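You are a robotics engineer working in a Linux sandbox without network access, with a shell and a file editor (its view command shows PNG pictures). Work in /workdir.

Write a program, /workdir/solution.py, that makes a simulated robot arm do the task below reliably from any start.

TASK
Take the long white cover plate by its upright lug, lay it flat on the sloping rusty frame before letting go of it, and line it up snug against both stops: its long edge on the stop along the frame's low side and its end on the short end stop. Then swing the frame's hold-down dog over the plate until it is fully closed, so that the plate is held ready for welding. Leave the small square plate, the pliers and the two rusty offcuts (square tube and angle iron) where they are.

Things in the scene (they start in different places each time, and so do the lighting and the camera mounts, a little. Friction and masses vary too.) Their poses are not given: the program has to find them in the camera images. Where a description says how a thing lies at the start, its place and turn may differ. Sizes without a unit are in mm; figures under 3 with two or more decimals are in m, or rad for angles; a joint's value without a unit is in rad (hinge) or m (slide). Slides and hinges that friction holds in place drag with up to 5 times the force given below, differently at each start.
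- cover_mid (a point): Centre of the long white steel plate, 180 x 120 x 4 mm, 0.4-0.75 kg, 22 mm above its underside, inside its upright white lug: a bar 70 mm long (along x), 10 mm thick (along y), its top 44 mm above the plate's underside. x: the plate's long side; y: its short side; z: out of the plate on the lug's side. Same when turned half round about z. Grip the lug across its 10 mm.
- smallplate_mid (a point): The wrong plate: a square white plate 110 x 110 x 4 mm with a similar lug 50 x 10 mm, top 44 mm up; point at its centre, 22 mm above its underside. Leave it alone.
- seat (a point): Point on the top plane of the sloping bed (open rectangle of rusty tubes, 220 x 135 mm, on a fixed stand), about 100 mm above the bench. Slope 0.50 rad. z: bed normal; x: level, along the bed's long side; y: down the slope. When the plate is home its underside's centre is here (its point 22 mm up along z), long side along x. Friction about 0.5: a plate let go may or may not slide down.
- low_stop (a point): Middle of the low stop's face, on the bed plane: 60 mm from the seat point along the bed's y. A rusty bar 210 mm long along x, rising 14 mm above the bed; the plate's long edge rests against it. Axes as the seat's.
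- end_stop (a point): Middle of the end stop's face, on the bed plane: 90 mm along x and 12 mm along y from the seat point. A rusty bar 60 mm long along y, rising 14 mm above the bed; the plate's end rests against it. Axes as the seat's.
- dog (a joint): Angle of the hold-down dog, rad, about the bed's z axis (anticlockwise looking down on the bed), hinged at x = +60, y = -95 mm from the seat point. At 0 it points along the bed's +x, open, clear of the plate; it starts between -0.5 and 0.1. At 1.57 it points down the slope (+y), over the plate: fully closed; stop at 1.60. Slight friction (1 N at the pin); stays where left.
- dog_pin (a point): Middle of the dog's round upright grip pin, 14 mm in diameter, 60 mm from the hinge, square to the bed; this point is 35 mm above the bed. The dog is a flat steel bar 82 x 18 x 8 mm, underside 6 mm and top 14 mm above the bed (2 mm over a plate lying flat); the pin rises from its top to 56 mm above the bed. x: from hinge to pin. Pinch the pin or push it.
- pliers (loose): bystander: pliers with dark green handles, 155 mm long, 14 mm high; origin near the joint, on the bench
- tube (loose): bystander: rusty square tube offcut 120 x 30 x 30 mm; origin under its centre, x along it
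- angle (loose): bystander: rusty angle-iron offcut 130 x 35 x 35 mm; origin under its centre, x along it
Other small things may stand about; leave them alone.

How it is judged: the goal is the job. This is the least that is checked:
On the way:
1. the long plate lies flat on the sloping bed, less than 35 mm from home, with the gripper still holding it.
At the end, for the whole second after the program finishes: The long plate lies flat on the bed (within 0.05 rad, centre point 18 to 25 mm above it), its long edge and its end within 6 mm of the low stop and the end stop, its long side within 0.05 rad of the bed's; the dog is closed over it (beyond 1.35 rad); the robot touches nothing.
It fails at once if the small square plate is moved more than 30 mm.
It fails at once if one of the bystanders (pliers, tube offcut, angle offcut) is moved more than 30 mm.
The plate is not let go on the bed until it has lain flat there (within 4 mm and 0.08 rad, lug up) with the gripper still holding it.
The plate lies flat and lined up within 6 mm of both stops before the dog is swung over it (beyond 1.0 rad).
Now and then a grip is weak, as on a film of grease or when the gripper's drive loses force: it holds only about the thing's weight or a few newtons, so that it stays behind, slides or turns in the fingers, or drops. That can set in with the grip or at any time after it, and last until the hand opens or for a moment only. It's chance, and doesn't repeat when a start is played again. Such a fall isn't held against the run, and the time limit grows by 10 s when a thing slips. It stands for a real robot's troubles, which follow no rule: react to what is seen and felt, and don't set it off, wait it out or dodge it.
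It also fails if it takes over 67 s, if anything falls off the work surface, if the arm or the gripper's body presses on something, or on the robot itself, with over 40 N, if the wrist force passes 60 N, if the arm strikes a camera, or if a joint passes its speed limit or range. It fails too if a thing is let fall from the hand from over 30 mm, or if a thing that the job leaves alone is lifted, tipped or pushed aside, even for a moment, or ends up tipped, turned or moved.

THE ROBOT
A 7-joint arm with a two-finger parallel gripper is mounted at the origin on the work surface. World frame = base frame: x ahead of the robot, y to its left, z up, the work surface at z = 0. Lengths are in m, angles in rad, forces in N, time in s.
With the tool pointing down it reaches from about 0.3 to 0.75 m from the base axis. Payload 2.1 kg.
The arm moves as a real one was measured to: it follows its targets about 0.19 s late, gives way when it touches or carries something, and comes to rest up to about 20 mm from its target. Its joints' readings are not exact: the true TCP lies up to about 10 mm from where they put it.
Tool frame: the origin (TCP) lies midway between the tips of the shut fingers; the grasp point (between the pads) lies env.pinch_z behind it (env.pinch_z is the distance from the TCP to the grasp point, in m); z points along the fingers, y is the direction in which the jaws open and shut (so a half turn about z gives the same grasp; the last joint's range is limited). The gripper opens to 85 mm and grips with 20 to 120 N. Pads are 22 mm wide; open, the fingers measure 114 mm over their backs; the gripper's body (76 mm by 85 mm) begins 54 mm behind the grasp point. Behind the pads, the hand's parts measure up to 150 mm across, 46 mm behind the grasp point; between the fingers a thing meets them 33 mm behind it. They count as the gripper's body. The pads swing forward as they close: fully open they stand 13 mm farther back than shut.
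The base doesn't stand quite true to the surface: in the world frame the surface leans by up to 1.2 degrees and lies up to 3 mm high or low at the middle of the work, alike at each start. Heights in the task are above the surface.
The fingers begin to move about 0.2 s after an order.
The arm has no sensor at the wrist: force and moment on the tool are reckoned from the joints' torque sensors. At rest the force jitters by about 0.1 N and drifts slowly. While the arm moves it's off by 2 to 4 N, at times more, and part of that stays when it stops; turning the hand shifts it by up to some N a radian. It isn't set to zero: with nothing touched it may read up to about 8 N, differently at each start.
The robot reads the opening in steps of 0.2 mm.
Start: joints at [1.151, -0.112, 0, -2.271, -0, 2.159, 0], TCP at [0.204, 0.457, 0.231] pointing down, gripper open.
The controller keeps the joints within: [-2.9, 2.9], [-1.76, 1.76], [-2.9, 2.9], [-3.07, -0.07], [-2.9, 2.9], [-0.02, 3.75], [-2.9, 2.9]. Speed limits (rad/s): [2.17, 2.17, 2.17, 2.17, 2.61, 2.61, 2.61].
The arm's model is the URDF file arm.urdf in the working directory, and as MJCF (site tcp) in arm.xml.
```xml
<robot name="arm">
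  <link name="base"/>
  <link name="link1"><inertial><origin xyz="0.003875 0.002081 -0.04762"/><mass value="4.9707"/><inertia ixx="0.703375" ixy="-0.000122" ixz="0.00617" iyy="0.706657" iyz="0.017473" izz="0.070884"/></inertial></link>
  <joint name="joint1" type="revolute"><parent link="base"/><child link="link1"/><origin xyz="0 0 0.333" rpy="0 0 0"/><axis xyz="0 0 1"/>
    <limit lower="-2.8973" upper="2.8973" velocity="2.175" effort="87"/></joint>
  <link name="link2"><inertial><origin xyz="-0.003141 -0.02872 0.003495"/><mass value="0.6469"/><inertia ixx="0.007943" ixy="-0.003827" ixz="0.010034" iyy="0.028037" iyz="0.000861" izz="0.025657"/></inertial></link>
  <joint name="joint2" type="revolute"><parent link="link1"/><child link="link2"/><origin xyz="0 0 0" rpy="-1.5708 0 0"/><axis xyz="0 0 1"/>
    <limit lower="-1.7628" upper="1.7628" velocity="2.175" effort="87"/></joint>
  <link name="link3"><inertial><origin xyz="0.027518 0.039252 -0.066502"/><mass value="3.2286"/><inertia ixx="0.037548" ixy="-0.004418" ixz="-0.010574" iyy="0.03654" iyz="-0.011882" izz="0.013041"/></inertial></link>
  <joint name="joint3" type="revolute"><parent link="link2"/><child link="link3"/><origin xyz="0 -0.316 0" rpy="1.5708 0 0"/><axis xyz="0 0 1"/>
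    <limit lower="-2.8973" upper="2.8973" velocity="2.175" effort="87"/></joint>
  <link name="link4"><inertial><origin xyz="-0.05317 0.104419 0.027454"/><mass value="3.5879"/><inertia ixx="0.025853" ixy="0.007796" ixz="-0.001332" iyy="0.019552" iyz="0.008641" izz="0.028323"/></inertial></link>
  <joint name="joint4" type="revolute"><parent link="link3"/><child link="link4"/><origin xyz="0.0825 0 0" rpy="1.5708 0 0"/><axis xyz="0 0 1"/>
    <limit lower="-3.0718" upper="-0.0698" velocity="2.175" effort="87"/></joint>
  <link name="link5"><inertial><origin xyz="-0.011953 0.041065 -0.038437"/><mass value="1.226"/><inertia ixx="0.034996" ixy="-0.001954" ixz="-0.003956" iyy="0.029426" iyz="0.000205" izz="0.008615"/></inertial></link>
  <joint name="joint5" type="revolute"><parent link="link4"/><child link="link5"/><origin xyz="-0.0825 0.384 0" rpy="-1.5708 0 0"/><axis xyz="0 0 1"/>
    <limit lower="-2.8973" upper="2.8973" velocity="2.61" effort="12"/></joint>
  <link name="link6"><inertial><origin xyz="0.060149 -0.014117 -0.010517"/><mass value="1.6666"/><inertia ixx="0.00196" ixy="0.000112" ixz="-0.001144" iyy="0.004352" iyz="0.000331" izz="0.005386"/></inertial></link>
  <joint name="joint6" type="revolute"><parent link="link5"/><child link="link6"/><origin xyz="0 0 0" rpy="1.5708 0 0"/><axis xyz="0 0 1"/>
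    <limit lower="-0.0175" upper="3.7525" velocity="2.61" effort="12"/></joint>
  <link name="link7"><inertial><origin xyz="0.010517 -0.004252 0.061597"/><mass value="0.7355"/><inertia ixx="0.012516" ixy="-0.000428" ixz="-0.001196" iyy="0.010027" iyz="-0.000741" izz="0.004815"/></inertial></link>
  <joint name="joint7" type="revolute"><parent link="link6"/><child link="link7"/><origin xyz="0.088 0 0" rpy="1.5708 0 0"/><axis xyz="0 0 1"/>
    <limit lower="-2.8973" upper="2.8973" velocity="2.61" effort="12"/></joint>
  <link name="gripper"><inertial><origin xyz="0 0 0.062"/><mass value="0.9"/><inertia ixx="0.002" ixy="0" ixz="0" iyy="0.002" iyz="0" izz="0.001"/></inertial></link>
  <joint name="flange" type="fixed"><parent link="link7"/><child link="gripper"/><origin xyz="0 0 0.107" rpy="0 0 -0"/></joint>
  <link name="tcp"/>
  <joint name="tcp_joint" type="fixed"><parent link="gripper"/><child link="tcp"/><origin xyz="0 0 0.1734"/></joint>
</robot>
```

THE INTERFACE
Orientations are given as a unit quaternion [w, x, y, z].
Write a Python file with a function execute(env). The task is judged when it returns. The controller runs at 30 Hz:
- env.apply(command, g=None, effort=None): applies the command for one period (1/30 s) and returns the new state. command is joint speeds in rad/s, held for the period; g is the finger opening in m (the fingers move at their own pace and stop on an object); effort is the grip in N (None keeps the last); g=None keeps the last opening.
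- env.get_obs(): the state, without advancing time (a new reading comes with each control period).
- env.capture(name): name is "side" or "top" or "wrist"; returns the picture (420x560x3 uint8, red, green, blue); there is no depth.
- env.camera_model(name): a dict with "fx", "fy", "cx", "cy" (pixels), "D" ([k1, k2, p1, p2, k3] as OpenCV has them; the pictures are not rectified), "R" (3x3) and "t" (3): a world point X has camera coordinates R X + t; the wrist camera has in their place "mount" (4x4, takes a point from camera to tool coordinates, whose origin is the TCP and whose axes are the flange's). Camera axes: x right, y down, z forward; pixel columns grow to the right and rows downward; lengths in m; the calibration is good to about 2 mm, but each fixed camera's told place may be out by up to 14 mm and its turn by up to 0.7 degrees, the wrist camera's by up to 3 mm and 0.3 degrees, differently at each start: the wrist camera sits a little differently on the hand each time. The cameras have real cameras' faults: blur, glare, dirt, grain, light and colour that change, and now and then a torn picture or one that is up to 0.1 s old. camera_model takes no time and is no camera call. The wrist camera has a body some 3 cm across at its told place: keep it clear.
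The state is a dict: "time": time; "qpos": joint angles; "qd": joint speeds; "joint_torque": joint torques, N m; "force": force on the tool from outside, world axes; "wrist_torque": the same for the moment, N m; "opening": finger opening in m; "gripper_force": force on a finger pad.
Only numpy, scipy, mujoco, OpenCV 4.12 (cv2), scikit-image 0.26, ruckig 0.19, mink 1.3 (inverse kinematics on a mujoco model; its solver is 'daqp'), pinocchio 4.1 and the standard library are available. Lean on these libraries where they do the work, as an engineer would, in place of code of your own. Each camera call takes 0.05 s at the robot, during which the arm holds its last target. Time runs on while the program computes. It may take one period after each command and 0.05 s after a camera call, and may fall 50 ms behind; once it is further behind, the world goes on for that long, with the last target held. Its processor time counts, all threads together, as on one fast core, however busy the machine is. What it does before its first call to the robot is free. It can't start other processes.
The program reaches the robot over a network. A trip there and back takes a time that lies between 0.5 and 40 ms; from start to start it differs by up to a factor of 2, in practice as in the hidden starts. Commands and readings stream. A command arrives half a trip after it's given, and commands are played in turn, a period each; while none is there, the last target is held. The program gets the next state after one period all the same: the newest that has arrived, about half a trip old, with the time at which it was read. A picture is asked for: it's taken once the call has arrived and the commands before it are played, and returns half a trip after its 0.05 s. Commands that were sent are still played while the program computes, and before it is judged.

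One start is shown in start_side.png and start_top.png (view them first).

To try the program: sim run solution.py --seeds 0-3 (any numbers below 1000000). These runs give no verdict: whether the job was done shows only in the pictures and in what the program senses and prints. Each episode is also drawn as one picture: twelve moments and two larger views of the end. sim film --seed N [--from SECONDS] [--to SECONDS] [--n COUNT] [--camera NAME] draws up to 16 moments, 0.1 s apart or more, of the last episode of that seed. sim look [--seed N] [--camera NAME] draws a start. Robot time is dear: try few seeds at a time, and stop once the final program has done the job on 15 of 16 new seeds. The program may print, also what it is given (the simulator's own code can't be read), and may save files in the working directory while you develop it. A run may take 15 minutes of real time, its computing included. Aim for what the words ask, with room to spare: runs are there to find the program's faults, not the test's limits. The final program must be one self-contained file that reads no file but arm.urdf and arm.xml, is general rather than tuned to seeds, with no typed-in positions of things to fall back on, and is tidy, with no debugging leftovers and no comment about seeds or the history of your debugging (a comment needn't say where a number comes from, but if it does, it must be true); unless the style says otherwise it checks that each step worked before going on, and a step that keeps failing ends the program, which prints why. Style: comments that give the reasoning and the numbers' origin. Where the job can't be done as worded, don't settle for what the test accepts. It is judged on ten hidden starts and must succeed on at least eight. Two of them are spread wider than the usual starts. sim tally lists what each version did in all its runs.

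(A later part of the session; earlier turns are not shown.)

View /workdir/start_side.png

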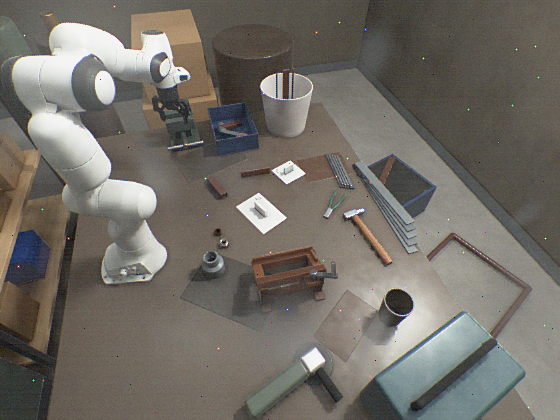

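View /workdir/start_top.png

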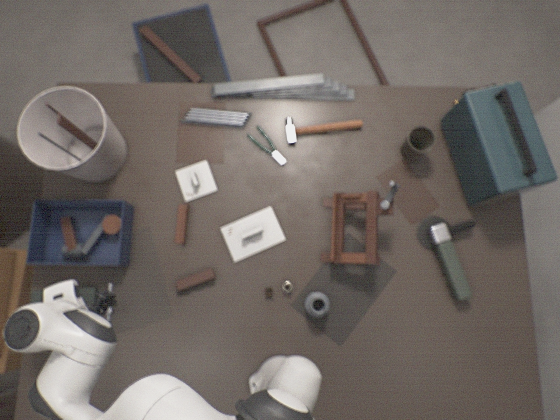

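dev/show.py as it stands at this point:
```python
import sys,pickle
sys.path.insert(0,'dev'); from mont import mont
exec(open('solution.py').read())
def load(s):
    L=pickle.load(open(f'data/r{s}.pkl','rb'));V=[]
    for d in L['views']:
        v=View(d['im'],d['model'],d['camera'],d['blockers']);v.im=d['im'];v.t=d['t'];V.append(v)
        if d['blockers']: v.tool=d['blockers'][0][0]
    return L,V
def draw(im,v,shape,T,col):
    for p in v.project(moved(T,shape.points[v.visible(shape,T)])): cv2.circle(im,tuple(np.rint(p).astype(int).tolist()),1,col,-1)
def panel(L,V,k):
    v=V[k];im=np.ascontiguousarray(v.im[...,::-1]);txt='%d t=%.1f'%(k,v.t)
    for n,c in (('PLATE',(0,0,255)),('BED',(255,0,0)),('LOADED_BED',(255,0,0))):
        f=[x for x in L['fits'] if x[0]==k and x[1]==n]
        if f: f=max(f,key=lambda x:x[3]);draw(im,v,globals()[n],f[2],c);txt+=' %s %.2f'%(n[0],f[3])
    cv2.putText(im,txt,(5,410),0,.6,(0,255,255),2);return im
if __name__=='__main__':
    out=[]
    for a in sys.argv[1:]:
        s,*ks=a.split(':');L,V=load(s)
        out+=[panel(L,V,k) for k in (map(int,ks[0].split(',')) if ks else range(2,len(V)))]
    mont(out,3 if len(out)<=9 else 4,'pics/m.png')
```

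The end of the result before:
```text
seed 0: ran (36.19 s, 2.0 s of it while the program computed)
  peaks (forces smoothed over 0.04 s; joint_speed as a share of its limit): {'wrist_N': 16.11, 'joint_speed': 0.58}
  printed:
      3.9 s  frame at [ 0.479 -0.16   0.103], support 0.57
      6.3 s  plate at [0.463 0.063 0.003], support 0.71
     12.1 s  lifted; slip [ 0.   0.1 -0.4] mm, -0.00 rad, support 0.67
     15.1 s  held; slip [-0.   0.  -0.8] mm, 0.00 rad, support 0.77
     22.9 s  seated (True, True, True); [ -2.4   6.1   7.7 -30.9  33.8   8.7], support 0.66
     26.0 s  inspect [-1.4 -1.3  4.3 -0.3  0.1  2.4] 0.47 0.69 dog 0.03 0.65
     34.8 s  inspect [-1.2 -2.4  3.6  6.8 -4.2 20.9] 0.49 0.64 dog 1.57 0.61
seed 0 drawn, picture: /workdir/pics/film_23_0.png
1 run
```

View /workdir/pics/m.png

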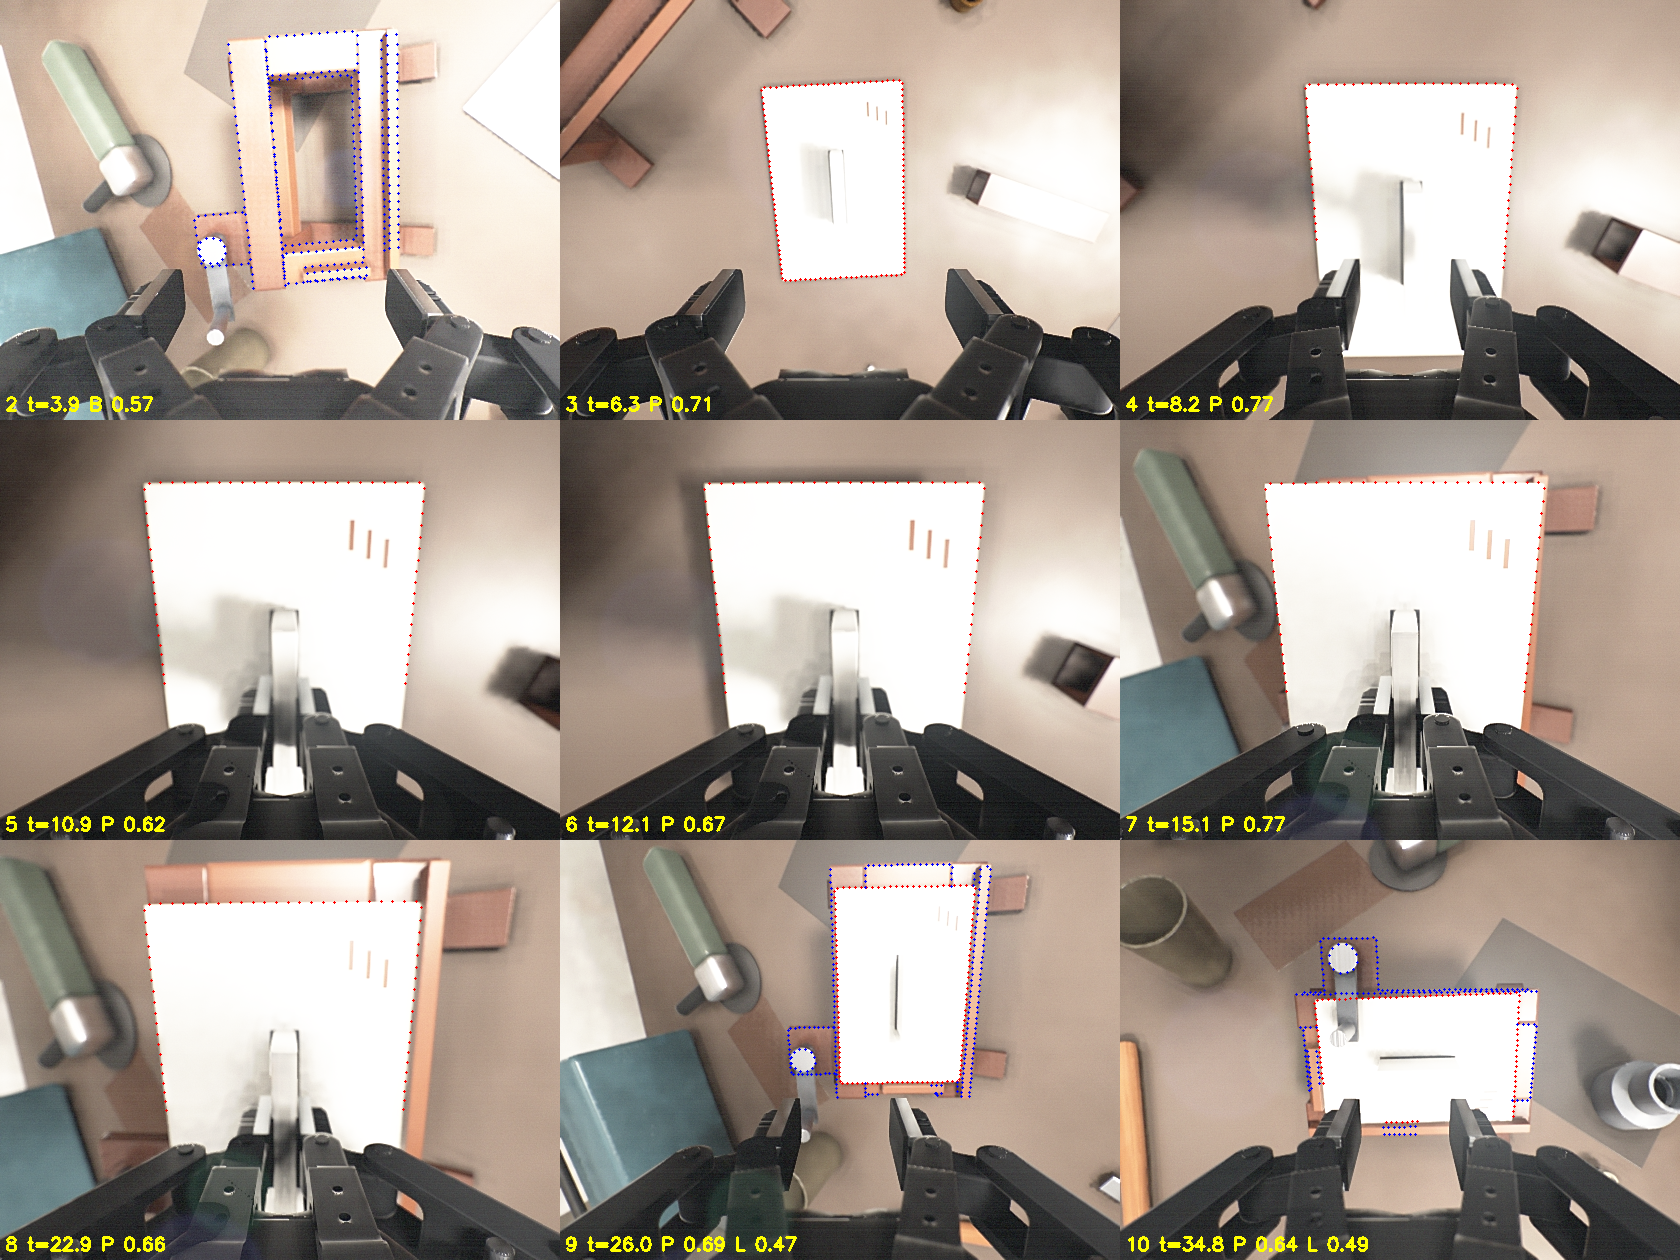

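```bash
cd /workdir; cat > dev/trace.py <<'E'
import sys
exec(open('dev/show.py').read().split("if __name__")[0])
np.set_printoptions(precision=1,suppress=True,linewidth=220,formatter={'float':'{:6.1f}'.format})
L,V=load(sys.argv[1]);t0,t1=map(float,sys.argv[2:4]);st=int(sys.argv[4])
M=mujoco.MjModel.from_xml_path('arm.xml');D=mujoco.MjData(M)
def fk(q):
    D.qpos[:]=q; mujoco.mj_kinematics(M,D); T=np.eye(4); T[:3,:3]=D.site_xmat[0].reshape(3,3); T[:3,3]=D.site_xpos[0]; return T
B=max([f for f in L['fits'] if f[1]=='BED'],key=lambda f:f[3])[2]
print('bed euler',Rotation.from_matrix(B[:3,:3]).as_euler('ZYX')*1000)
for k in range(len(V)):
    f=[f for f in L['fits'] if f[0]==k and f[1]=='PLATE']
    if f: P=max(f,key=lambda f:f[3])[2];print(k,'%.1f'%V[k].t,'in tool',offset(V[k].tool@DOWN,P)*1000,'world',P[:3,3]*1000,Rotation.from_matrix(P[:3,:3]).as_euler('XYZ')*1000)
for o in [o for o in L['obs'] if t0<=o['time']<=t1][::st]:
    print('%.2f'%o['time'],offset(B,fk(o['qpos'])@DOWN)*1000,'err',offset(fk(o['wanted'])@DOWN,fk(o['qpos'])@DOWN)*1000,'F',o['force']@B[:3,:3],'M',o['wrist_torque']@B[:3,:3]*10,'%.1f %.0f'%(o['opening']*1000,o['gripper_force']))
E
python dev/trace.py 0 6.5 34 6; sim film --seed 0 --from 17 --to 25 --n 8 --camera side
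```

View /workdir/pics/film_23_0.png

```text
bed euler [ -22.1   -3.4 -546.6]
3 6.3 in tool [  -8.6   -6.9 -164.8  -11.5   -0.4   51.2] world [ 462.9   62.9    3.2] [ -13.6   -4.2  832.0]
4 8.2 in tool [   1.8    4.3  -62.6   -2.5   -5.8    1.3] world [ 459.9   66.3    1.5] [ -13.2   -5.5  835.6]
5 10.9 in tool [  -2.1    0.9  -15.3    2.9    3.5    1.7] world [ 461.2   66.2    1.4] [ -12.4   -7.5  837.3]
6 12.1 in tool [  -2.1    1.0  -15.7    2.3    2.9    2.2] world [ 461.3   65.6   25.8] [ -15.4   -3.5  836.7]
7 15.1 in tool [  -2.1    1.0  -16.4    2.3    6.1    1.7] world [ 472.2 -135.9  163.2] [-537.7    8.5  -44.5]
8 22.9 in tool [  -2.3    0.7  -17.6    2.4    6.6    7.5] world [ 477.1 -150.6  106.6] [-576.9   42.9  -11.2]
9 26.0 in tool [ -39.8   52.5 -177.2    6.5   35.0   19.5] world [ 478.4 -158.7  107.3] [-545.0    7.5  -18.7]
10 34.8 in tool [  22.1   11.8 -158.6    6.2   -5.1 -1534.2] world [ 478.3 -157.2  106.8] [-536.6    2.3   -5.2]
6.53 [ -23.3  168.2  173.1  515.5 -202.9  788.7] err [  -0.4    2.4   14.0    5.9   12.0  -12.3] F [   3.7    1.6   -1.3] M [  -0.0   -4.8   -5.3] 79.4 0
6.72 [ -28.3  178.1  154.5  516.0 -201.5  802.8] err [  -1.8    7.6   26.4   13.4   13.7  -14.6] F [   3.3    3.2   -0.5] M [   3.0   -4.1   -4.9] 51.2 0
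6.92 [ -30.4  192.0  124.9  509.5 -205.7  823.1] err [  -3.0    8.9   25.9   13.6   14.6   -8.5] F [   2.5    2.6    0.1] M [   3.2   -3.2   -3.9] 39.9 0
7.12 [ -32.0  205.8   94.9  505.6 -205.8  838.9] err [  -5.4    8.9    8.7   14.7   18.1   -0.3] F [   1.9    2.7    0.9] M [   5.0   -1.9   -3.1] 39.9 0
7.33 [ -32.6  214.1   78.0  505.0 -203.2  847.5] err [  -6.8    8.5   -9.7   16.6   22.2    7.0] F [   3.1    2.0   -3.1] M [  -1.1   -4.4   -4.0] 39.9 0
7.53 [ -32.1  215.3   76.2  504.5 -205.0  848.4] err [  -6.5    8.2  -11.8   15.7   21.0    8.4] F [   3.4    2.2   -1.7] M [   0.6   -4.8   -4.9] 39.9 0
7.72 [ -26.3  212.7   78.7  501.7 -214.6  841.4] err [  -3.3    3.1   -8.4    8.5   12.6    4.3] F [   2.7    4.9   -3.2] M [   2.3   -4.3   -4.8] 39.9 0
7.92 [ -22.8  210.5   81.9  499.4 -222.8  837.1] err [  -1.3    0.3   -4.6    2.8    5.7    2.4] F [   3.2    3.9   -2.9] M [   1.0   -4.5   -5.1] 39.9 0
8.27 [ -22.4  210.1   82.5  499.0 -224.3  836.6] err [  -1.0   -0.1   -2.5    1.8    4.5    2.2] F [   2.9    3.6   -2.3] M [   1.4   -3.7   -4.3] 39.9 0
8.47 [ -22.4  210.1   82.5  499.0 -224.3  836.6] err [  -1.1   -0.9    7.2    1.9    4.7    1.6] F [   2.9    3.3   -2.1] M [   1.4   -3.9   -4.2] 39.9 0
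8.67 [ -24.4  211.5   79.7  499.9 -221.6  837.5] err [  -2.7   -0.9   19.9    4.1    7.2    0.6] F [   2.3    2.6   -1.0] M [   1.9   -2.8   -3.5] 39.9 0
8.87 [ -26.5  218.3   68.6  500.9 -222.1  838.0] err [  -4.0   -0.5   22.5    5.0    6.8    0.1] F [   2.6    2.5   -0.2] M [   2.7   -3.1   -3.8] 39.9 0
9.07 [ -27.5  227.2   54.5  502.3 -221.9  836.6] err [  -4.5   -0.2   15.7    6.2    6.3   -2.0] F [   1.0    0.5   -1.8] M [  -1.5   -1.4   -1.1] 39.9 0
9.27 [ -27.9  232.9   45.6  502.7 -223.7  835.5] err [  -4.4    0.2    6.4    5.7    4.4   -2.7] F [   2.1    1.4    0.7] M [   2.6   -1.6   -2.4] 39.9 0
9.47 [ -27.8  234.0   43.9  502.7 -224.7  835.1] err [  -4.3    0.2    4.4    5.2    3.5   -2.8] F [   3.1    1.9   -0.5] M [   1.8   -3.5   -4.1] 39.9 0
9.67 [ -25.8  235.3   45.3  500.7 -231.7  833.9] err [  -1.6   -0.1    4.9    0.7   -1.9   -2.1] F [   1.4    0.1   -1.9] M [  -2.2   -1.9   -1.7] 39.9 0
9.87 [ -25.3  237.8   44.3  499.7 -230.8  836.5] err [  -0.0    0.6    2.7    0.6   -0.1    0.2] F [   2.7    0.6   -1.5] M [  -1.1   -3.2   -3.3] 39.9 0
10.07 [ -25.5  239.2   42.0  500.0 -230.5  836.6] err [  -0.1    0.8    0.0    0.9   -0.0    0.2] F [   1.9    0.4   -1.2] M [  -0.8   -2.0   -2.1] 39.9 0
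10.27 [ -22.9  238.9   43.3  498.8 -235.0  835.3] err [   1.9   -0.9    1.3   -2.0   -3.6    0.2] F [   2.3    1.3   -2.2] M [  -1.4   -3.0   -2.7] 39.9 0
10.47 [ -22.4  238.9   43.6  498.5 -235.9  835.0] err [   2.3   -1.2    1.6   -2.6   -4.3    0.2] F [   0.9    2.0    1.6] M [   6.6    1.6   -0.2] 14.2 3
10.67 [ -21.6  238.6   44.1  497.8 -237.3  834.3] err [   2.9   -1.8    2.2   -3.8   -5.4   -0.1] F [   1.6    2.3   -2.1] M [  -1.4   -2.6   -2.4] 8.1 99
11.00 [ -21.6  238.6   44.1  497.8 -237.3  834.4] err [   2.9   -1.8    0.8   -3.8   -5.4   -0.1] F [   1.5    2.5   -2.1] M [  -0.8   -2.3   -2.4] 8.1 99
11.20 [ -21.7  238.5   44.3  498.0 -236.6  834.5] err [   2.8   -1.7   -8.5   -3.4   -4.8   -0.1] F [   1.4    4.3   -5.6] M [  -0.2   -2.0   -1.9] 8.1 99
11.40 [ -23.2  236.2   47.2  499.3 -229.5  836.4] err [   1.4   -0.9  -16.6    0.7    1.1   -0.2] F [   1.4    5.7   -6.8] M [   0.5   -2.3   -2.7] 8.1 99
11.60 [ -22.3  230.1   56.8  498.3 -229.3  835.9] err [   1.8   -1.8  -10.5   -0.2    1.6   -0.7] F [   1.9    5.5   -5.5] M [   1.6   -2.9   -3.2] 8.1 99
11.80 [ -21.1  225.7   64.2  496.9 -231.9  834.8] err [   2.5   -2.8   -2.0   -2.6   -0.3   -1.0] F [   3.8    5.6   -6.3] M [   0.6   -5.2   -5.4] 8.1 99
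12.13 [ -21.3  225.1   64.9  497.1 -230.9  835.0] err [   2.3   -2.7   -1.5   -2.0    0.5   -1.1] F [   4.0    5.8   -7.5] M [  -0.4   -5.8   -5.9] 8.1 99
12.33 [ -21.7  224.9   65.1  497.4 -229.5  835.4] err [   2.1   -2.3  -20.1   -1.1    1.7   -1.1] F [   3.8    6.3   -6.9] M [   1.3   -5.2   -5.4] 8.1 99
12.53 [ -21.8  217.9   75.8  497.7 -224.9  835.2] err [   1.8   -2.1  -44.5    0.8    5.4   -2.5] F [   2.2    7.7   -8.3] M [   1.4   -3.1   -4.0] 8.1 99
12.73 [  -8.9  196.5  113.8  491.2 -244.0  825.0] err [  11.2  -10.9  -36.3  -13.7  -10.3   -6.9] F [   2.3    5.6   -5.9] M [   1.2   -2.9   -3.0] 8.1 99
12.93 [  -6.1  173.2  151.9  487.5 -254.9  817.1] err [  12.6  -13.4   -6.1  -22.3  -19.7  -11.5] F [   3.0    3.9   -5.2] M [  -0.6   -3.4   -3.5] 8.1 99
13.13 [  -9.4  162.3  167.9  486.3 -257.6  814.2] err [  14.7   -6.2   13.6  -12.0  -38.8   20.3] F [   2.7    4.9   -4.8] M [   1.1   -3.0   -3.4] 8.1 99
13.33 [ -12.2  156.4  163.1  473.5 -230.6  786.9] err [  20.3    7.7   13.9   22.1  -61.1   84.5] F [   0.2    5.6   -4.1] M [   4.0    0.3   -0.4] 8.1 99
13.53 [ -15.4  140.5  146.0  427.7 -168.5  704.8] err [  19.5   21.8    9.3   59.6  -63.8  138.6] F [   2.9    7.5   -4.6] M [   8.3   -3.6   -4.0] 8.1 99
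13.73 [ -16.5  113.8  125.6  351.2 -101.9  571.5] err [  13.9   32.2    6.2   88.9  -54.8  169.9] F [   5.2    6.1   -6.4] M [   8.0   -7.5   -5.8] 8.1 99
13.93 [ -14.4   77.9  109.3  252.9  -49.3  405.6] err [   6.9   34.0    7.6  100.2  -36.8  170.3] F [   2.5    4.4   -8.1] M [   8.0   -3.9   -2.4] 8.1 99
14.13 [ -11.1   40.7   95.9  151.2  -17.9  236.1] err [   1.8   27.5    7.5   89.3  -16.6  138.5] F [   4.0    4.7   -7.6] M [  12.5   -5.8   -2.7] 8.1 99
14.33 [  -8.3   10.1   86.1   67.4   -6.1   94.7] err [   0.3   15.3    4.3   59.2   -4.0   80.2] F [   4.6    2.9   -8.6] M [  12.3   -6.7   -2.4] 8.1 99
14.53 [  -6.4   -8.0   81.0   18.3   -5.1    6.9] err [   1.6    0.9    0.3   20.6   -2.2    9.0] F [   4.3    2.0   -7.4] M [  13.3   -5.9   -1.8] 8.1 99
14.73 [  -5.5  -11.9   80.1    7.1   -5.7  -20.3] err [   2.4   -3.0   -0.6    9.3   -2.8  -18.2] F [   4.7    3.9   -8.7] M [  16.4   -6.4   -1.5] 8.1 99
15.07 [  -5.4  -12.1   80.1    6.5   -5.9  -26.0] err [   2.6   -3.1   -0.6    8.8   -3.0  -23.8] F [   4.9    3.6   -8.7] M [  15.9   -6.9   -1.7] 8.1 99
15.27 [  -5.4  -12.1   79.9    6.1   -5.8  -25.8] err [   2.6   -3.1    6.5    8.4   -2.3  -23.7] F [   4.8    3.2   -8.4] M [  15.6   -6.6   -1.7] 8.1 99
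15.47 [  -6.6   -9.8   73.6    2.7   -1.7  -18.2] err [   1.5   -0.9   17.1    4.9    3.0  -16.3] F [   4.2    2.3   -6.6] M [  14.5   -5.9   -1.4] 8.1 99
15.67 [ -10.6   -6.6   53.5    1.8    6.4  -11.8] err [  -2.6    2.4   11.7    4.0   12.2  -10.0] F [   6.7    3.4   -7.8] M [  16.1  -10.2   -2.7] 8.1 99
15.87 [ -11.6   -6.4   36.3    2.9   10.2  -10.8] err [  -3.6    2.6   -2.1    5.2   16.3   -9.1] F [   3.8    2.6   -6.7] M [  15.4   -5.9   -1.5] 8.1 99
16.07 [ -11.7   -5.7   31.1    4.4   11.8  -10.5] err [  -3.8    3.3   -7.3    6.6   17.9   -8.8] F [   4.6    3.4   -6.3] M [  17.0   -7.1   -1.8] 8.1 99
16.27 [ -10.7   -6.0   31.3    2.4    7.7   -6.9] err [  -2.8    3.0   -7.1    4.7   13.8   -5.2] F [   4.3    2.4   -5.8] M [  15.7   -6.6   -1.8] 8.1 99
16.47 [  -9.6   -5.8   32.8    1.0    3.2   -4.1] err [  -1.7    3.2   -5.6    3.3    9.3   -2.4] F [   4.6    2.5   -7.8] M [  15.0   -6.9   -1.9] 8.1 99
16.67 [  -7.7   -7.5   36.7    0.5   -5.0   -7.6] err [   0.3    1.4   -1.8    2.8    1.1   -5.9] F [   4.2    4.0   -8.3] M [  17.0   -5.9   -1.3] 8.1 99
16.87 [  -7.3   -8.1   37.6    0.3   -6.9   -8.8] err [   0.7    0.8   -0.8    2.6   -0.8   -7.1] F [   4.1    4.0   -9.1] M [  16.5   -5.3   -1.3] 8.1 99
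17.07 [  -7.3   -8.2   37.6    0.1   -7.0   -8.5] err [   0.7    0.8    4.2    2.4   -0.9   -6.8] F [   4.4    3.7   -8.9] M [  16.2   -6.1   -1.5] 8.1 99
17.27 [  -8.3   -9.1   36.4   -3.3   -6.0   -5.0] err [  -0.3   -0.1    7.8   -1.0    0.1   -3.3] F [   4.9    3.2   -9.1] M [  15.4   -6.9   -1.8] 8.1 99
17.47 [ -10.2  -11.0   32.5   -8.0   -0.7   -1.4] err [  -2.2   -2.1    8.7   -5.7    5.4    0.3] F [   4.7    0.6   -9.4] M [  11.2   -6.6   -1.9] 8.1 99
17.67 [ -11.4  -12.0   27.8  -10.8    4.0    3.2] err [  -3.4   -3.1    9.0   -8.4   10.1    4.9] F [   3.3    2.1   -9.6] M [  13.8   -4.5   -1.3] 8.1 99
17.87 [ -11.4  -12.2   22.9  -10.4    4.3    8.2] err [  -3.4   -3.3    8.8   -8.1   10.3    9.9] F [   3.8    3.4   -7.1] M [  17.2   -5.5   -1.4] 8.1 99
18.07 [  -9.6  -12.3   21.7   -8.5   -2.7   10.8] err [  -1.6   -3.3   10.7   -6.2    3.4   12.5] F [   4.7    2.4   -2.6] M [  17.8   -6.5   -1.8] 8.1 99
18.27 [  -9.0  -12.4   21.6   -8.4   -5.0   11.7] err [  -0.9   -3.4   12.4   -6.0    1.1   13.4] F [   4.0    2.4   -2.1] M [  18.2   -3.5   -1.4] 8.1 99
18.47 [  -8.6  -12.5   21.5   -8.1   -6.5   12.1] err [  -0.6   -3.5   13.8   -5.8   -0.4   13.8] F [   4.1    1.6   -1.3] M [  17.3   -2.6   -1.5] 8.1 100
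18.67 [  -8.3  -12.6   21.4   -7.9   -7.8   12.4] err [  -0.2   -6.1   14.2   -5.5   -1.7   14.1] F [   3.5    1.8   -0.5] M [  18.4   -0.6   -1.2] 8.1 100
18.87 [  -7.8  -11.8   21.6   -9.7  -10.0   15.4] err [   0.3  -10.4   14.1   -7.4   -3.9   17.1] F [   4.9   -0.3   -1.0] M [  12.7   -2.5   -1.3] 8.1 100
19.07 [  -7.5   -9.2   21.7  -10.3  -11.0   15.8] err [   0.6  -12.7   14.2   -7.9   -4.9   17.5] F [   6.2   -1.6   -1.3] M [  10.1   -4.4   -1.9] 8.1 100
19.27 [  -7.2   -4.7   21.8   -9.9  -11.6   15.8] err [   0.8  -13.2   14.1   -7.6   -5.5   17.5] F [   5.7   -0.0   -0.3] M [  13.2   -3.6   -1.4] 8.1 100
19.47 [  -7.1    0.4   21.9   -9.3  -11.9   15.6] err [   1.0  -13.1   14.1   -7.0   -5.9   17.3] F [   5.4   -0.4   -0.5] M [  12.6   -3.1   -1.3] 8.1 100
19.67 [  -7.0    5.3   22.0   -8.9  -12.4   15.4] err [   1.1  -13.2   13.8   -6.5   -6.3   17.1] F [   5.8   -0.3    2.5] M [  12.3   -3.5   -1.6] 8.1 100
19.87 [  -7.0    6.1   22.2  -10.1  -12.4    8.1] err [   1.1  -16.9   12.3   -7.8   -6.3    9.8] F [   6.4   -4.2    0.9] M [   2.5   -5.2   -2.0] 8.1 100
20.07 [  -7.2    6.3   22.5  -12.6  -10.6    4.1] err [   0.9  -20.2   11.6  -10.3   -4.5    5.8] F [   8.0   -4.8   -0.2] M [  -0.5  -10.8   -0.5] 8.1 100
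20.27 [  -7.3    6.4   22.8  -16.0   -7.8    2.4] err [   0.8  -23.1   11.5  -13.6   -1.8    4.1] F [   7.5   -5.9   -1.5] M [  -4.9  -10.9    0.5] 8.1 100
20.47 [  -7.3    6.6   23.0  -18.6   -5.8    1.3] err [   0.8  -25.2   11.9  -16.3    0.3    3.1] F [   7.6   -7.5   -2.4] M [  -9.1  -11.8    0.7] 8.1 100
20.67 [  -7.2    6.6   23.1  -20.3   -4.8    1.2] err [   0.9  -26.8   12.8  -18.0    1.3    3.0] F [   7.0   -8.0   -2.3] M [ -11.0  -10.0    0.7] 8.1 100
20.87 [  -6.6    6.5   23.3  -22.0   -5.5    1.1] err [  -3.5  -24.0   13.5  -19.7    0.6    2.9] F [   3.3   -5.3   -3.0] M [  -3.1   -1.1    1.0] 8.1 99
21.07 [  -2.7    6.3   23.1  -22.3   -7.3   -0.2] err [  -4.6  -22.9   14.4  -19.9   -1.2    1.5] F [   1.9   -4.0   -2.2] M [   0.7    2.3    2.2] 8.1 100
21.27 [  -0.4    6.0   22.9  -25.1   -5.1   -0.5] err [  -7.2  -22.5   14.2  -22.8    0.9    1.3] F [  -2.3   -3.1    1.3] M [   5.0   12.2    1.9] 8.1 100
21.47 [  -0.2    6.1   23.2  -27.8   -0.9    0.3] err [ -12.1  -21.9   13.1  -25.5    5.1    2.1] F [  -5.1   -2.9    0.4] M [   4.6   16.6    1.8] 8.1 100
21.67 [  -0.1    6.1   23.6  -30.3    6.0    0.8] err [ -16.4  -21.5   12.7  -28.0   12.1    2.6] F [  -6.7   -2.0   -0.6] M [   5.2   19.7    1.1] 8.1 100
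21.87 [   0.1    6.0   24.1  -31.2   12.6    1.0] err [ -19.7  -21.5   12.8  -28.9   18.7    2.8] F [  -8.3   -2.4    0.8] M [   5.2   23.6    0.9] 8.1 100
22.07 [   0.3    5.9   24.6  -32.0   18.4    1.1] err [ -22.2  -21.4   12.4  -29.7   24.5    2.9] F [  -9.7   -2.6    1.2] M [   4.7   27.4    0.9] 8.1 100
22.27 [   0.5    5.9   25.1  -32.5   23.5    1.2] err [ -24.0  -21.3   11.9  -30.3   29.5    3.1] F [ -11.0   -2.0    0.5] M [   5.4   30.2    1.0] 8.1 100
22.47 [   0.5    5.9   25.3  -33.1   26.7    1.1] err [ -22.6  -24.2   11.3  -30.8   32.8    3.0] F [  -9.1   -3.0    0.3] M [   3.1   25.2    1.0] 8.1 100
22.67 [   0.5    6.0   25.3  -33.2   27.0    1.3] err [ -22.3  -26.6   10.5  -30.9   33.1    3.1] F [  -7.2   -4.5   -0.1] M [  -0.6   19.9    0.8] 8.1 100
23.00 [   0.4    6.0   25.3  -33.3   27.1    1.3] err [ -20.9  -25.3    9.9  -31.0   33.1    3.2] F [  -6.2   -5.2   -0.1] M [  -2.9   18.1    1.0] 8.1 100
23.20 [   0.5    5.9   25.3  -33.4   27.1    1.2] err [ -16.8  -22.0    8.1  -31.1   33.1    3.0] F [  -6.4   -3.5   -1.6] M [   1.6   18.0    1.2] 8.1 100
23.40 [   0.5    5.8   25.4  -33.4   26.8    1.0] err [ -12.6  -19.5    7.0  -31.1   32.9    2.9] F [  -5.2   -1.8   -2.9] M [   6.0   16.0    1.1] 8.1 99
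23.60 [   0.4    5.8   25.6  -33.4   26.6    1.2] err [ -12.0  -19.2    7.0  -31.1   32.7    3.0] F [  -2.8   -0.4   -4.0] M [   9.5   10.4    0.8] 8.1 99
23.80 [   6.0    7.3   28.3  -26.2   11.2   -0.3] err [  -6.4  -17.6    9.6  -23.9   17.2    1.5] F [   4.3    0.3   -5.3] M [   8.5   -5.8   -1.4] 28.9 0
24.00 [   9.3    7.1   30.2  -24.3    3.8   -2.2] err [  -3.1  -17.8   11.5  -22.0    9.9   -0.4] F [   3.8    1.1   -6.2] M [   9.6   -5.2   -1.1] 39.9 0
24.20 [   9.6    7.7   30.6  -24.2    2.8   -1.2] err [  -2.8  -17.2    0.6  -21.9    8.9    0.6] F [   4.6    0.1   -6.6] M [   8.0   -6.3   -1.6] 39.9 0
24.40 [  12.9   12.2   39.5  -17.2   -8.6   -2.9] err [   0.5  -12.8  -14.2  -14.9   -2.6   -1.2] F [   4.3   -1.5   -6.0] M [   5.3   -5.6   -1.4] 39.9 0
24.60 [  21.2   11.6   66.8  -13.1  -27.1  -12.5] err [   9.0  -13.4   -1.6  -10.8  -21.0  -10.8] F [   4.4    0.9   -4.4] M [   9.7   -5.4   -1.2] 39.9 0
24.80 [  26.9    7.7   91.3  -13.0  -45.0  -19.3] err [  13.4  -12.1   14.7  -10.9  -39.4  -17.8] F [   4.6    1.3   -3.2] M [  10.3   -5.4   -0.8] 39.9 0
25.00 [  25.8    2.3   99.5  -12.0  -39.7  -18.9] err [   7.5    0.2   -2.8  -10.6  -35.9  -17.8] F [   6.0    0.7   -6.5] M [   8.4   -7.9   -2.0] 39.9 0
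25.20 [  28.4  -13.8  121.0  -10.2  -32.3  -18.7] err [   4.6    5.1  -12.3   -9.6  -30.7  -18.3] F [   3.2    1.7   -6.0] M [  10.4   -2.8   -0.4] 39.9 0
25.40 [  31.6  -35.8  154.6   -8.0  -33.6  -19.4] err [   4.1   -2.7    0.4   -7.9  -33.4  -19.4] F [   6.7   -0.9   -4.9] M [   6.1   -9.2   -2.5] 39.9 0
25.60 [  32.3  -50.9  178.7   -5.4  -37.3  -19.3] err [   4.3  -15.9   21.7   -5.4  -37.3  -19.3] F [   6.1   -0.5   -4.5] M [   7.1   -7.9   -2.2] 39.9 0
25.80 [  31.7  -53.5  183.0   -4.8  -36.6  -17.8] err [   3.7  -18.5   26.0   -4.8  -36.6  -17.8] F [   4.9   -0.6   -3.5] M [   7.3   -6.4   -1.7] 39.9 0
26.32 [  31.3  -53.5  182.7   -5.2  -34.9  -16.7] err [  -2.9  -14.5   31.2   -5.3  -34.9  -18.3] F [   4.6   -1.4   -2.7] M [   6.3   -6.0   -1.7] 39.9 0
26.52 [  34.4  -50.9  174.0   -5.4  -27.4   -0.0] err [ -21.0    1.7   41.3   -6.1  -27.0   -7.3] F [   3.5    1.1   -2.6] M [   9.7   -4.4   -1.2] 39.9 0
26.73 [  52.5  -63.7  156.5   -9.1  -29.9   11.0] err [ -31.1    7.3   49.1  -10.4  -29.1   -3.8] F [   3.8   -0.1   -4.1] M [   7.7   -4.6   -1.3] 39.9 0
26.93 [  78.8  -84.3  132.1   -9.0  -28.8   17.6] err [ -29.6    2.5   46.7  -10.9  -27.7   -3.9] F [   3.8    1.4   -3.3] M [  10.7   -4.7   -0.8] 39.9 0
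27.12 [ 103.5 -100.6  108.6   -8.4  -24.0   23.8] err [ -16.8   -6.6   33.5  -10.5  -22.7   -0.7] F [   4.8    0.6   -5.2] M [   8.8   -5.9   -1.3] 39.9 0
27.32 [ 118.0 -107.3   95.4   -8.1  -19.0   27.1] err [  -2.6  -13.5   24.3  -10.1  -17.6    2.5] F [   5.8    1.0   -5.0] M [   9.4   -7.4   -1.7] 39.9 0
27.52 [ 119.7 -105.5   89.3   -7.9  -11.7   30.8] err [  -0.9  -11.7   30.9   -9.9  -10.3    6.2] F [   4.9   -0.1   -1.6] M [   8.7   -7.0   -1.7] 39.9 0
27.73 [ 117.2 -102.7   73.9   -6.5    2.1   37.2] err [  -3.4   -9.0   31.7   -8.2    3.4   12.6] F [   4.1   -0.5   -3.5] M [   7.1   -5.8   -1.5] 39.9 0
27.93 [ 116.6 -102.4   54.8   -6.0    6.8   39.1] err [  -3.9   -8.6   25.2   -7.8    8.1   14.5] F [   3.7    0.7   -3.2] M [  10.0   -5.4   -1.3] 39.9 0
28.12 [ 117.0 -102.6   41.4   -5.9    8.1   39.4] err [  -3.6   -8.9   15.6   -7.6    9.4   14.7] F [   4.6    0.2   -1.9] M [   9.4   -6.7   -1.7] 39.9 0
28.32 [ 117.2 -102.2   37.1   -5.6    8.4   39.5] err [  -3.4   -8.5   11.2   -7.3    9.7   14.9] F [   4.6    0.2   -3.3] M [   8.7   -6.8   -1.8] 39.9 0
28.52 [ 117.3 -101.7   36.4   -6.0    7.9   38.3] err [  -3.3   -8.0   10.6   -7.7    9.2   13.7] F [   5.3   -0.6   -3.0] M [   7.4   -8.0   -2.1] 39.9 0
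28.73 [ 116.2  -98.3   29.8   -4.0   10.6   33.4] err [  -4.3   -4.6    4.0   -5.7   11.8    8.8] F [   6.0    0.9   -2.6] M [  10.2   -9.5   -2.5] 39.9 0
28.93 [ 117.8  -95.9   26.1    0.1    6.2   28.4] err [  -2.6   -2.2    0.2   -1.6    7.4    3.8] F [   4.0    0.2   -2.8] M [   8.9   -5.9   -1.5] 38.5 0
29.12 [ 118.4  -95.6   26.3    0.7    4.3   27.3] err [  -2.0   -2.0    0.4   -1.1    5.5    2.7] F [   1.2   -0.4   -1.5] M [  10.3    1.9   -1.7] 12.9 33
29.32 [ 118.4  -95.6   26.3    0.7    4.3   26.8] err [  -2.1   -2.4    0.4   -1.0    5.5   -5.7] F [   1.8   -0.4   -1.0] M [  10.7    0.8   -1.8] 12.9 33
29.52 [ 118.4  -95.5   26.3    0.8    4.2   39.2] err [  -2.3   -5.8    0.5   -0.8    5.4  -55.1] F [   1.7   -0.8   -2.5] M [   9.4    0.3   -2.6] 12.9 33
29.73 [ 118.4  -91.9   26.5    1.6    3.7   97.8] err [  -2.7   -9.1    0.6    0.4    4.9 -115.4] F [   4.7    0.3   -4.3] M [  10.3   -6.1   -4.0] 12.9 33
29.93 [ 117.7  -84.7   26.7    2.1    3.1  211.1] err [  -2.9  -11.7    0.8    1.2    4.3 -169.0] F [   2.9   -0.3   -4.7] M [   9.6   -2.6   -3.6] 12.9 33
30.12 [ 115.9  -76.0   27.1    3.1    4.0  364.7] err [  -3.1  -14.6    1.2    3.0    4.8 -217.6] F [   0.9    2.6   -6.3] M [  16.3    1.6   -5.3] 12.9 33
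30.32 [ 111.6  -65.1   27.5    5.5    3.4  553.1] err [  -2.9  -16.1    1.6    5.7    3.0 -251.2] F [   1.2    2.9   -7.0] M [  15.9    0.8   -6.5] 12.9 32
30.52 [ 104.3  -53.7   27.9    6.2    2.2  768.5] err [  -1.9  -16.3    2.0    6.1    1.0 -260.8] F [  -0.2    3.5   -6.5] M [  17.6    3.0   -6.4] 12.9 32
30.73 [  95.1  -44.2   28.3    6.5   -1.1  990.0] err [  -0.6  -16.3    2.4    4.7   -2.3 -249.9] F [  -1.0    7.5   -4.8] M [  24.9    3.7   -6.5] 12.9 32
30.93 [  84.9  -37.2   28.7    6.9   -4.8 1199.4] err [   0.9  -15.5    2.8    2.7   -5.6 -220.8] F [  -2.1    6.9   -4.5] M [  25.0    5.7   -6.1] 12.9 33
31.12 [  74.4  -32.6   29.0    8.3   -8.0 1378.9] err [   2.7  -13.1    3.0    1.2   -8.6 -177.4] F [  -1.1    8.9   -3.8] M [  29.6    3.4   -6.7] 12.9 33
31.32 [  65.6  -30.3   29.2    9.4  -10.7 1516.0] err [   4.3   -9.5    3.3   -0.0  -11.0 -121.9] F [  -1.8    9.5   -4.9] M [  30.6    4.1   -6.0] 12.9 33
31.52 [  59.7  -29.4   29.4    8.7  -10.3 1602.8] err [   5.5   -5.1    3.4   -0.3  -10.2  -56.8] F [  -3.3    9.4   -5.3] M [  30.3    6.2   -5.5] 12.9 32
31.73 [  57.6  -29.3   29.4    7.8   -9.7 1634.1] err [   5.8   -3.0    3.5   -0.4   -9.3  -25.5] F [  -3.0    8.3   -5.4] M [  28.7    5.8   -5.0] 12.9 32
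31.93 [  57.2  -29.2   29.4    7.7   -9.6 1639.8] err [  -0.0    0.0   -0.0    0.0    0.0    0.4] F [  -2.6    8.3   -5.3] M [  28.5    4.8   -5.1] 12.9 32
32.12 [  57.2  -29.2   29.4    7.9   -9.6 1635.5] err [   0.0    0.1   -0.0    0.1   -0.2   -3.9] F [  -1.7    7.2   -5.6] M [  25.6    2.8   -4.5] 12.9 32
32.33 [  57.2  -29.2   29.4    7.9   -9.7 1634.0] err [   0.0    0.1    0.0    0.1   -0.2   -5.4] F [  -2.0    2.8   -5.1] M [  12.3    2.1   -0.4] 14.4 0
32.52 [  62.7  -33.0   34.0   -2.2  -16.9 1626.8] err [  -4.1   -5.1    4.7  -10.9    2.0  -12.6] F [  -2.3    3.5   -5.7] M [  14.4    1.4   -1.2] 39.9 0
32.73 [  64.0  -34.1   35.6   -5.3  -19.1 1624.8] err [  -5.3   -6.4    3.5  -14.2    2.6  -14.5] F [  -2.1    2.2   -5.5] M [  12.2    1.3   -0.7] 39.9 0
32.92 [  65.7  -37.3   39.9  -11.0  -22.7 1618.6] err [  -8.5   -7.9  -10.5  -20.1    4.2  -20.6] F [  -3.3    3.1   -5.9] M [  13.7    3.3   -0.8] 39.9 0
33.12 [  70.5  -43.8   60.2  -20.0  -30.3 1607.1] err [ -15.1  -12.3  -11.8  -30.7    5.4  -32.0] F [  -1.5    4.4   -5.3] M [  16.0    1.0   -1.4] 39.9 0
33.33 [  71.6  -44.3   85.7  -25.2  -34.5 1605.1] err [ -15.5  -13.6    6.1  -36.6    6.3  -33.6] F [   0.9    4.4   -4.2] M [  16.2   -2.8   -1.7] 39.9 0
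33.52 [  67.5  -43.1   95.2  -19.8  -28.5 1604.1] err [ -17.5  -19.8   -0.5  -29.4    4.3  -20.4] F [  -0.7    4.2   -3.9] M [  16.2   -0.3   -1.8] 39.9 0
33.73 [  53.7  -35.4   97.9    3.4  -10.6 1599.1] err [ -15.2  -25.5  -28.0   -3.4   -3.3    1.2] F [  -0.5    3.8   -5.1] M [  15.0   -0.9   -1.7] 39.9 0
33.92 [  37.7  -27.6  125.9    5.1   -4.0 1577.1] err [ -11.5  -25.7  -25.3    1.8   -3.3    1.7] F [  -0.5    2.6   -5.8] M [  12.7   -1.6   -1.2] 39.9 0
picture: /workdir/pics/part_0_0.png
```

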